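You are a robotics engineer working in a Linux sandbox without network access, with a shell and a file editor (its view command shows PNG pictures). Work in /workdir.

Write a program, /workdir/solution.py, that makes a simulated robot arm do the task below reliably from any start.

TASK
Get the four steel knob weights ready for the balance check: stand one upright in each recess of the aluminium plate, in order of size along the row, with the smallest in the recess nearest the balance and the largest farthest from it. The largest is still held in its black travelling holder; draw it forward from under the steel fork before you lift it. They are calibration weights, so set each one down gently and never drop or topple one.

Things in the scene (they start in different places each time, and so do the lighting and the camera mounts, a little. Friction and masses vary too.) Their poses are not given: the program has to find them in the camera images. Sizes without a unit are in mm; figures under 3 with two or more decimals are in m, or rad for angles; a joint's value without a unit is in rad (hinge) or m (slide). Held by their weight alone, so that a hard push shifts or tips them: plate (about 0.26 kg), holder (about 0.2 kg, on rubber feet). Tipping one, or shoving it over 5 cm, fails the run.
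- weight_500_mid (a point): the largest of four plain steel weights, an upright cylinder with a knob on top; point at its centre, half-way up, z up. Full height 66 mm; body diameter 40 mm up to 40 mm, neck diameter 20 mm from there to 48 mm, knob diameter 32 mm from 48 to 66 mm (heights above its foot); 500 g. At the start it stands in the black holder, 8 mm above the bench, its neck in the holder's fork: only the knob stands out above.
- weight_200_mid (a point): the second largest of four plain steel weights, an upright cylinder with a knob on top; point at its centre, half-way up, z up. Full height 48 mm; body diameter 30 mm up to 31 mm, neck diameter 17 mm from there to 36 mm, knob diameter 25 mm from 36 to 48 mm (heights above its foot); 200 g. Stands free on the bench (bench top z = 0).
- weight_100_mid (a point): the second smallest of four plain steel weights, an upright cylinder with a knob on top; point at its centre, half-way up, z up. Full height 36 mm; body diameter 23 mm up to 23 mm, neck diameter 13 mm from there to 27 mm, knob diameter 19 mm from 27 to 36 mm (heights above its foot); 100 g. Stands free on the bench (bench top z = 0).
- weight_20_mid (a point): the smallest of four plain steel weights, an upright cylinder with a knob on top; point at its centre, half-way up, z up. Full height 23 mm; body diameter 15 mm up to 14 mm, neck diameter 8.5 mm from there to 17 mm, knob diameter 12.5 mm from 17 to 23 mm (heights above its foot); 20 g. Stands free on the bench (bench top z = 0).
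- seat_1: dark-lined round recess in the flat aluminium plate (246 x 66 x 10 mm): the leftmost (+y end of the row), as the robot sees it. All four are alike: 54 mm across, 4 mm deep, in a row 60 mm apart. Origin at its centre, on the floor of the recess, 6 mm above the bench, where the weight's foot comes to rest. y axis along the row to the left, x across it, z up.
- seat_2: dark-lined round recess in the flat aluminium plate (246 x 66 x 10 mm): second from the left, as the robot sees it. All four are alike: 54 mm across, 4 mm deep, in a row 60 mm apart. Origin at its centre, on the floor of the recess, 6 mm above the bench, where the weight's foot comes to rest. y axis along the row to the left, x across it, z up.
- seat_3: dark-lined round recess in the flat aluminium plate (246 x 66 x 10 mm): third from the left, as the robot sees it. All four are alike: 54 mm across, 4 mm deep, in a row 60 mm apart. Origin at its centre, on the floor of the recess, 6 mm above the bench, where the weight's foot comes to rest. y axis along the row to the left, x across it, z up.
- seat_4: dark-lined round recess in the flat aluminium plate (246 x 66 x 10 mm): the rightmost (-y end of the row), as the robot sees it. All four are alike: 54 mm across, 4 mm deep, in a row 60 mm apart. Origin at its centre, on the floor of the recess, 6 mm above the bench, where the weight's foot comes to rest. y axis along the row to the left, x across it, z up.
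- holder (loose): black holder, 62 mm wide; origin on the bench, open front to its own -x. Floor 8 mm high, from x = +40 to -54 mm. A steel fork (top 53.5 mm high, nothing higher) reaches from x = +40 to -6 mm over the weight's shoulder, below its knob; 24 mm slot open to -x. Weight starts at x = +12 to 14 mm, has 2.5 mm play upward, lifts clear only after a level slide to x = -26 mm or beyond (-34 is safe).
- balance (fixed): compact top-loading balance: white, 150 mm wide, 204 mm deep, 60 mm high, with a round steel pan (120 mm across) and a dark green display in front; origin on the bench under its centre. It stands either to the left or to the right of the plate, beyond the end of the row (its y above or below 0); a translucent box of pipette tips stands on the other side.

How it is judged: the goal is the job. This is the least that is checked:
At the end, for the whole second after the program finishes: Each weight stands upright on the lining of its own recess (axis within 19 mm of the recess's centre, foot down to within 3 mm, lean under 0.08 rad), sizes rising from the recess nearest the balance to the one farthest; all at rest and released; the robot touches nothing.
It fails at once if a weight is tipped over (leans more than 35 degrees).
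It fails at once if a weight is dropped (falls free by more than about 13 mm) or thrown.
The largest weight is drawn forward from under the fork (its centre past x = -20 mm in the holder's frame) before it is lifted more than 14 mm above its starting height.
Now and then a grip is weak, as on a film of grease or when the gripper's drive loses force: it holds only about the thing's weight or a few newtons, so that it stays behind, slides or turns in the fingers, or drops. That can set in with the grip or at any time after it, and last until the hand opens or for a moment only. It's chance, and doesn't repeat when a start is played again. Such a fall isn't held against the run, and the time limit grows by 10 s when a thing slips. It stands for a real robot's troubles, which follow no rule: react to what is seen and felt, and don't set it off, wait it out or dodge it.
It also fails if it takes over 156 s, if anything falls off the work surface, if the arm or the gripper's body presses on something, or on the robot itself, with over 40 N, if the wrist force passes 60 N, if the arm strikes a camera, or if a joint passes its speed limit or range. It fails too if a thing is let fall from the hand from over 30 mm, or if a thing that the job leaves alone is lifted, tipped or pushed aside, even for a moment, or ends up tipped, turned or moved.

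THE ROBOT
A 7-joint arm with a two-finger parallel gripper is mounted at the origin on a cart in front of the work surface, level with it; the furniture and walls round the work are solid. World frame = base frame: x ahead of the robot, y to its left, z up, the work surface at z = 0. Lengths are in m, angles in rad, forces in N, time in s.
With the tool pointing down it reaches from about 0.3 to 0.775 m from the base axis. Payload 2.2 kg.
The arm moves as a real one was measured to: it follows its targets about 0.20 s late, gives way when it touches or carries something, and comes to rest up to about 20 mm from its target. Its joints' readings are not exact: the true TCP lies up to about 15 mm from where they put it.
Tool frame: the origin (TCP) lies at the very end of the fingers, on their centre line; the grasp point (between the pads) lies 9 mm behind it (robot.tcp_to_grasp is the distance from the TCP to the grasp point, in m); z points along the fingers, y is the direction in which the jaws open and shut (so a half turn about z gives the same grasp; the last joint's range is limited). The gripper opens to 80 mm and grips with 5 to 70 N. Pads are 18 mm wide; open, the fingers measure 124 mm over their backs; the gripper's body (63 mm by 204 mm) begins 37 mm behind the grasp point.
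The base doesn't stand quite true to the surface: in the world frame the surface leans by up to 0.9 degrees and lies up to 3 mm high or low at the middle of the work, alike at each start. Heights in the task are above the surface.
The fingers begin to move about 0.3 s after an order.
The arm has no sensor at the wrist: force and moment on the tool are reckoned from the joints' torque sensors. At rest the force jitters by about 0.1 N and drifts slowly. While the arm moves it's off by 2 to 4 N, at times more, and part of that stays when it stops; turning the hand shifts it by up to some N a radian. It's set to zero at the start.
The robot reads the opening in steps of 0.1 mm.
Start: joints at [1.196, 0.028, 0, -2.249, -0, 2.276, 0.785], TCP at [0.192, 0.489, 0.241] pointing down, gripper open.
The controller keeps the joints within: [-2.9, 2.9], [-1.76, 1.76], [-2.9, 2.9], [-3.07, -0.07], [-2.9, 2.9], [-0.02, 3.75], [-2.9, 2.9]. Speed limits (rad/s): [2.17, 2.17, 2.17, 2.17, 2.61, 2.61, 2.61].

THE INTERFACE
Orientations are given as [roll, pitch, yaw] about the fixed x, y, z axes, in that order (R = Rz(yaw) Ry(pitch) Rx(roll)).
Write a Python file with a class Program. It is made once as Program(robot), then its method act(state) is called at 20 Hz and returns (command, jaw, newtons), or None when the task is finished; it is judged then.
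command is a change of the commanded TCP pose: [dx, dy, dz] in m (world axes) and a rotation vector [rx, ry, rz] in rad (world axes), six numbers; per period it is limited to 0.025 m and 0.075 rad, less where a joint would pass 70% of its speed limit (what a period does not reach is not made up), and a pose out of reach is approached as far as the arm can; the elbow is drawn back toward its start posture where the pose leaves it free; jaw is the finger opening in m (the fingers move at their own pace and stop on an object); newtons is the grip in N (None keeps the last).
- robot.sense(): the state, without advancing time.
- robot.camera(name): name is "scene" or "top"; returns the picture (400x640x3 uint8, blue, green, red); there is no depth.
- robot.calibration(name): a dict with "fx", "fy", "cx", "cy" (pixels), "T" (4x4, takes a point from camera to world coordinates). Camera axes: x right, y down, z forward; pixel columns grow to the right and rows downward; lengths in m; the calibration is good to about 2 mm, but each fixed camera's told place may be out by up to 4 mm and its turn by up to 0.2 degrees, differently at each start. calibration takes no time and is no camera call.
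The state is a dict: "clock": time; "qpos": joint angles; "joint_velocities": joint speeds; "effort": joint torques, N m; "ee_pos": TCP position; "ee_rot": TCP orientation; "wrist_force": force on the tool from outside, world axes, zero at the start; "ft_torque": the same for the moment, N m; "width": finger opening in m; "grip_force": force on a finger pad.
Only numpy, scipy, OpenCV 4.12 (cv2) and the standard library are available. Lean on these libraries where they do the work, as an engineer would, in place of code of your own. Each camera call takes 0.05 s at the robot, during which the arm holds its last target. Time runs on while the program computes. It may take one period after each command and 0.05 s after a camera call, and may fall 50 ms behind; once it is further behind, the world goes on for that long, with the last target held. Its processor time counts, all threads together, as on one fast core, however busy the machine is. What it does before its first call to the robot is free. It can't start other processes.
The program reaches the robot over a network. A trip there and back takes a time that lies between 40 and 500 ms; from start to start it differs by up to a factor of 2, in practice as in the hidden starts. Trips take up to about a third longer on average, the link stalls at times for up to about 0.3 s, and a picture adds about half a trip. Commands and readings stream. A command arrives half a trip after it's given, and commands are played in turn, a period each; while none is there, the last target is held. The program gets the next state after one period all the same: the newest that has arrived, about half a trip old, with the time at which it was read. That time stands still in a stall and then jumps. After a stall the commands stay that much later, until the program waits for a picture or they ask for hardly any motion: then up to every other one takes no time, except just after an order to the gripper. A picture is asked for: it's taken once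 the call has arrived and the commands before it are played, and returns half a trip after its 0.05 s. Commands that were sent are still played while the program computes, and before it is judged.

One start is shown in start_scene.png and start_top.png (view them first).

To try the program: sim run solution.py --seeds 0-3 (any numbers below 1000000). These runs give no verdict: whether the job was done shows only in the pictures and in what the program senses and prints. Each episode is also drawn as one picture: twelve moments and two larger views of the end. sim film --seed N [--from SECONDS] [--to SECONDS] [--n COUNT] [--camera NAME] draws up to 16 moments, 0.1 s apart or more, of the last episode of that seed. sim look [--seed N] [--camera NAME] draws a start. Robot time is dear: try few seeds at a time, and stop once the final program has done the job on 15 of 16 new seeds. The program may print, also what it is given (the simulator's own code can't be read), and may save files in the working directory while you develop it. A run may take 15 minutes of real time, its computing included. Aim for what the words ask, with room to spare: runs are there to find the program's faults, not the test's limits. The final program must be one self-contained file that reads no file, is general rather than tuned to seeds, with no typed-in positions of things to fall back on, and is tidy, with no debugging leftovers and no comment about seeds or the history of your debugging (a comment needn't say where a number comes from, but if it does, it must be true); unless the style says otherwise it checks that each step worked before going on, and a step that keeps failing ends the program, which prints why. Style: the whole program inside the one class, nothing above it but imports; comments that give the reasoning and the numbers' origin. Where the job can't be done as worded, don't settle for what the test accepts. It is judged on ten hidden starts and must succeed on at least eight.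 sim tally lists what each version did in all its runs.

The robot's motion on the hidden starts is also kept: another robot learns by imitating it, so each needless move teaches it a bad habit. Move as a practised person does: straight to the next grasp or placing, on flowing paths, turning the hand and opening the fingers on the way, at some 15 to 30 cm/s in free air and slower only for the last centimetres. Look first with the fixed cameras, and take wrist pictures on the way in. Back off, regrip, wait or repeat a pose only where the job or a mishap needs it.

View /workdir/start_scene.png

View /workdir/start_top.png

```bash
cd /workdir; ls -la; sim --help; sim run --help; sim look --help; sim film --help; nproc; python3 -V
```

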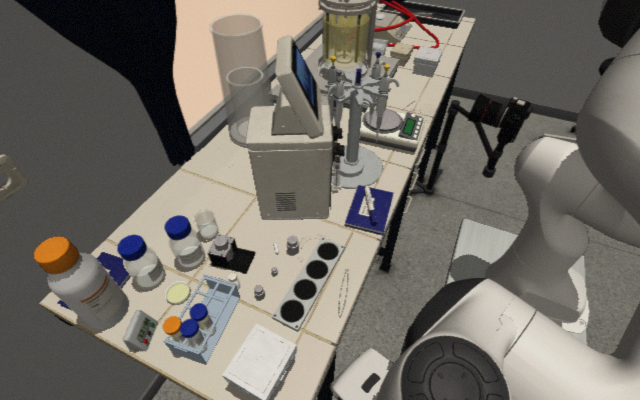

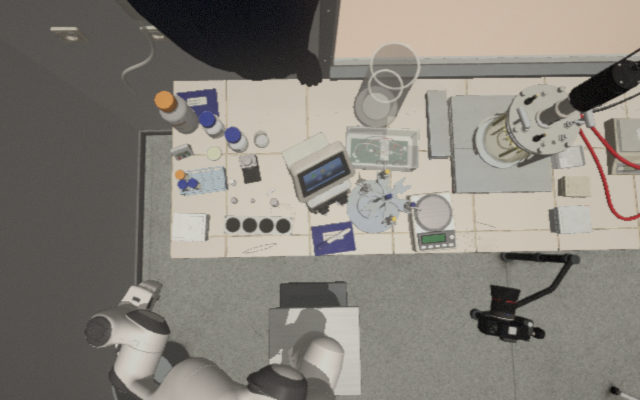

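```text
total 792
drwxr-xr-x  3 agent agent   4096 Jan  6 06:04 .
drwxr-xr-x 23 root  root    4096 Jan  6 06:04 ..
drwxr-xr-x  2 agent agent   4096 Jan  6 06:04 pics
-rw-r--r--  1 agent agent 433686 Jan  1  1970 start_scene.png
-rw-r--r--  1 agent agent 362502 Jan  1  1970 start_top.png
usage: sim [-h] {run,look,film,tally} ...

positional arguments:
  {run,look,film,tally}

options:
  -h, --help            show this help message and exit
usage: sim run [-h] [--seeds SEEDS] [--film] program

positional arguments:
  program

options:
  -h, --help     show this help message and exit
  --seeds SEEDS
  --film
usage: sim look [-h] [--seed SEED] [--camera CAMERA]

options:
  -h, --help       show this help message and exit
  --seed SEED
  --camera CAMERA
usage: sim film [-h] [--seed SEED] [--from START] [--to STOP] [--n N]
                [--camera CAMERA]

options:
  -h, --help       show this help message and exit
  --seed SEED
  --from START
  --to STOP
  --n N
  --camera CAMERA
4
Python 3.13.15
```

```bash
cd /workdir; ls pics; for s in 0 1 2; do sim look --seed $s; done; ls -la pics; sim tally; python3 -c "
import cv2
a=cv2.imread('start_scene.png');b=cv2.imread('start_top.png')
cv2.imwrite('/tmp/a.png',cv2.resize(a[200:360,180:380],None,fx=6,fy=6,interpolation=cv2.INTER_CUBIC))
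cv2.imwrite('/tmp/b.png',cv2.resize(b[130:270,170:370],None,fx=6,fy=6,interpolation=cv2.INTER_CUBIC))"; pip list 2>/dev/null
```

View /tmp/a.png

View /tmp/b.png

```text
picture: /workdir/pics/look_1.png
picture: /workdir/pics/look_2.png
picture: /workdir/pics/look_3.png
total 1284
drwxr-xr-x 2 agent agent   4096 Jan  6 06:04 .
drwxr-xr-x 3 agent agent   4096 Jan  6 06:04 ..
-rw-r--r-- 1 agent agent 423350 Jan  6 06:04 look_1.png
-rw-r--r-- 1 agent agent 435084 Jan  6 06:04 look_2.png
-rw-r--r-- 1 agent agent 439354 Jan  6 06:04 look_3.png
no runs yet
```

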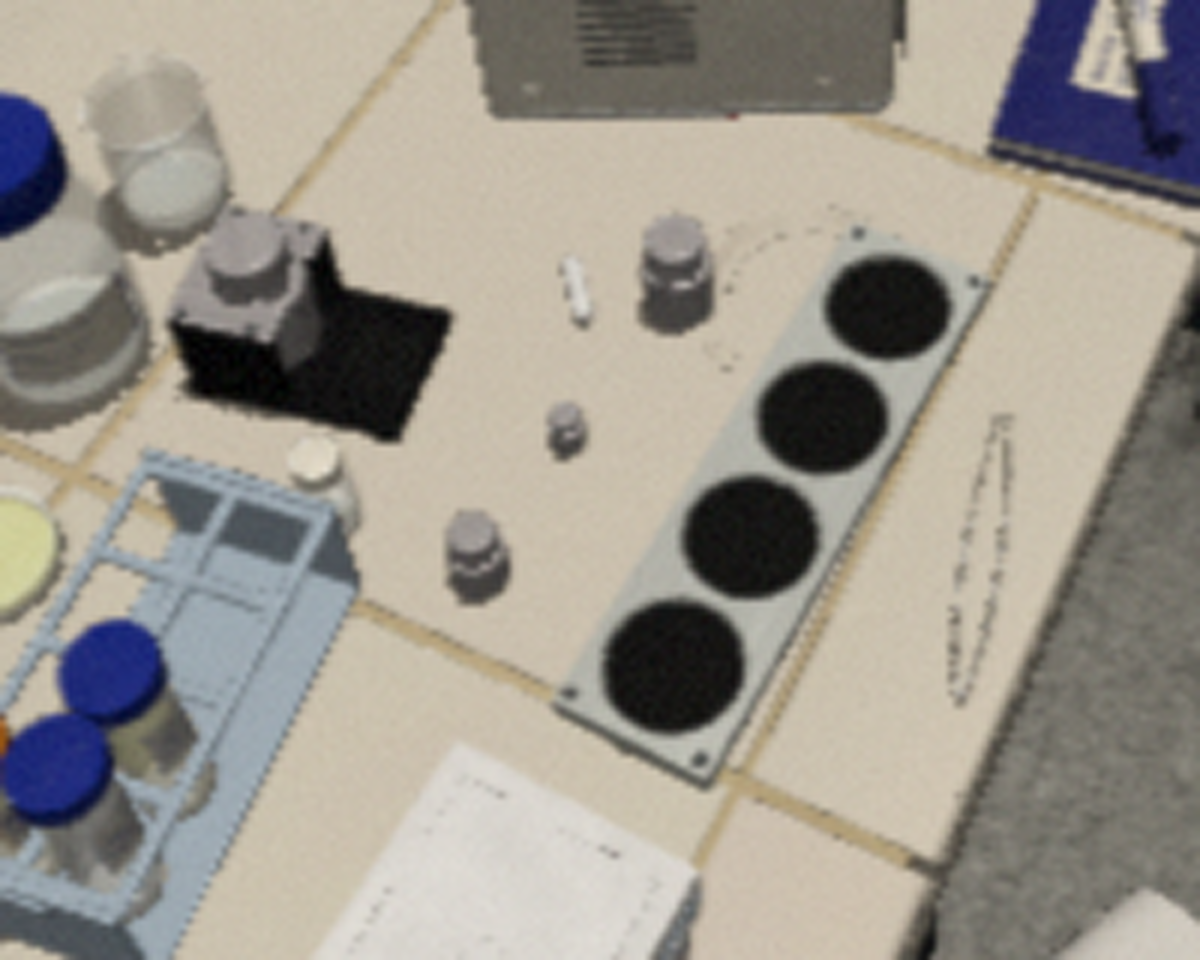

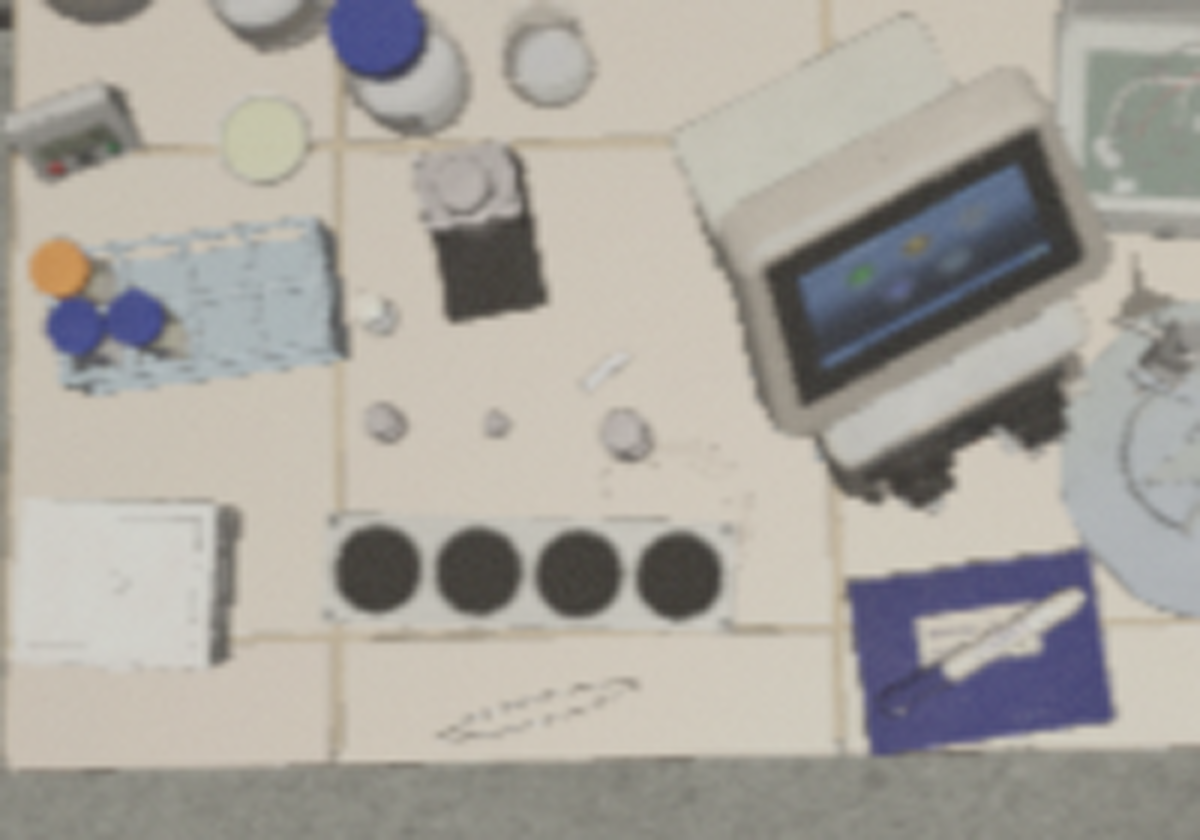

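```bash
cd /workdir; mkdir -p data; cat > probe.py <<'E'
import numpy as np, cv2, time, pickle, os
class Program:
    def __init__(s, robot):
        s.r=robot
        st=robot.sense()
        d={'st':st}
        for c in('scene','top'):
            d[c]=robot.camera(c); d['cal_'+c]=robot.calibration(c)
            print(c,d['cal_'+c], robot.sense()['clock'])
        print(st, robot.tcp_to_grasp, [a for a in dir(robot) if a[0]!='_'])
        n=len(os.listdir('/workdir/data'))
        pickle.dump(d,open('/workdir/data/p%d_%d.pkl'%(n,int(time.time()*1000)%100000),'wb'))
    def act(s,state): return None
E
time sim run probe.py --seeds 0-1; ls data pics; python3 -c "
import cv2,numpy as np
cv2.imwrite('/tmp/a.png',np.vstack([np.hstack([cv2.imread('pics/look_%d.png'%i) for i in (1,2)]),np.hstack([cv2.imread('pics/look_3.png'),cv2.imread('start_scene.png')])]))"
```

View /tmp/a.png

```text
seed 0: ran (1.71 s)
  peaks (forces smoothed over 0.04 s; joint_speed as a share of its limit): {'wrist_N': 0.04, 'joint_speed': 0.0}
  printed:
    scene {'fx': 369.64185882297465, 'fy': 369.64185882297465, 'cx': 315.7711597841448, 'cy': 196.46382025641051, 'T': array([[-0.91634674, -0.28845213,  0.27767611,  0.24174674],
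           [-0.40032316,  0.67231704, -0.62268063,  0.59731796],
           [-0.00707282, -0.68175154, -0.73154959,  0.78142436],
           [ 0.        ,  0.        ,  0.        ,  1.        ]])} 0.1333
    top {'fx': 413.77731122237014, 'fy': 413.77731122237014, 'cx': 317.08817197562587, 'cy': 198.61148048216273, 'T': array([[ 0.00412033, -0.99386932,  0.11048438,  0.3924856 ],
           [-0.99993026, -0.0053177 , -0.01054497,  0.0213414 ],
           [ 0.01106784, -0.11043323, -0.99382192,  1.46708486],
           [ 0.        ,  0.        ,  0.        ,  1.        ]])} 0.3583
    {'clock': 0.0, 'qpos': array([ 1.19588924e+00,  3.30560541e-02,  1.20702104e-04, -2.25273183e+00,
           -2.48696861e-07,  2.27601380e+00,  7.85420469e-01]), 'joint_velocities': array([-0.00219668, -0.0006544 , -0.00179044, -0.00023776,  0.00109928,
            0.00321401,  0.0001904 ]), 'effort': array([-1.20260846e-01, -3.02291589e+01, -5.26371783e-02,  2.20089284e+01,
            4.74505120e-01,  2.62515322e+00,  1.18392480e-03]), 'ee_pos': array([0.1913823 , 0.48650847, 0.23659212]), 'ee_rot': array([-3.14158908,  0.00977408,  1.19598661]), 'wrist_force': array([0., 0., 0.]), 'ft_torque': array([-0.00165366, -0.00106965, -0.00248737]), 'grip_force': 0.0, 'width': 0.080481} 0.0088 ['MotionError', 'calibration', 'camera', 'sense', 'tcp_to_grasp']
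seed 1: ran (1.57 s)
  peaks (forces smoothed over 0.04 s; joint_speed as a share of its limit): {'wrist_N': 0.04, 'joint_speed': 0.0}
  printed:
    scene {'fx': 369.64185882297465, 'fy': 369.64185882297465, 'cx': 315.7711597841448, 'cy': 196.46382025641051, 'T': array([[-0.89111832, -0.33778381,  0.30300205,  0.257083  ],
           [-0.45371887,  0.65314188, -0.60625479,  0.61515936],
           [ 0.00687973, -0.6777225 , -0.73528558,  0.7857411 ],
           [ 0.        ,  0.        ,  0.        ,  1.        ]])} 0.1083
    top {'fx': 413.77731122237014, 'fy': 413.77731122237014, 'cx': 317.08817197562587, 'cy': 198.61148048216273, 'T': array([[-0.01924328, -0.99596774,  0.08762391,  0.39471591],
           [-0.99970805,  0.01788632, -0.0162451 ,  0.00986973],
           [ 0.01461233, -0.08791093, -0.99602116,  1.46427874],
           [ 0.        ,  0.        ,  0.        ,  1.        ]])} 0.25
    {'clock': 0.0, 'qpos': array([ 1.19590220e+00,  3.30679349e-02,  1.02622686e-04, -2.25274473e+00,
            3.41346719e-06,  2.27604809e+00,  7.85394844e-01]), 'joint_velocities': array([-0.00187977,  0.00015045,  0.0023443 ,  0.00163708,  0.00137132,
            0.00156899,  0.00081129]), 'effort': array([-1.17771193e-01, -3.02106336e+01, -4.37313529e-02,  2.20309808e+01,
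            4.91007293e-01,  2.63226827e+00,  8.93867174e-04]), 'ee_pos': array([0.19138487, 0.48650866, 0.2365833 ]), 'ee_rot': array([-3.14158666,  0.00976458,  1.19600475]), 'wrist_force': array([0., 0., 0.]), 'ft_torque': array([ 0.00245456, -0.00561593,  0.00166153]), 'grip_force': 0.0, 'width': 0.080481} 0.0088 ['MotionError', 'calibration', 'camera', 'sense', 'tcp_to_grasp']
2 run
data:
p0_3232.pkl
p1_3355.pkl

pics:
look_1.png
look_2.png
look_3.png

real	0m2.998s
user	0m0.025s
sys	0m0.005s
```

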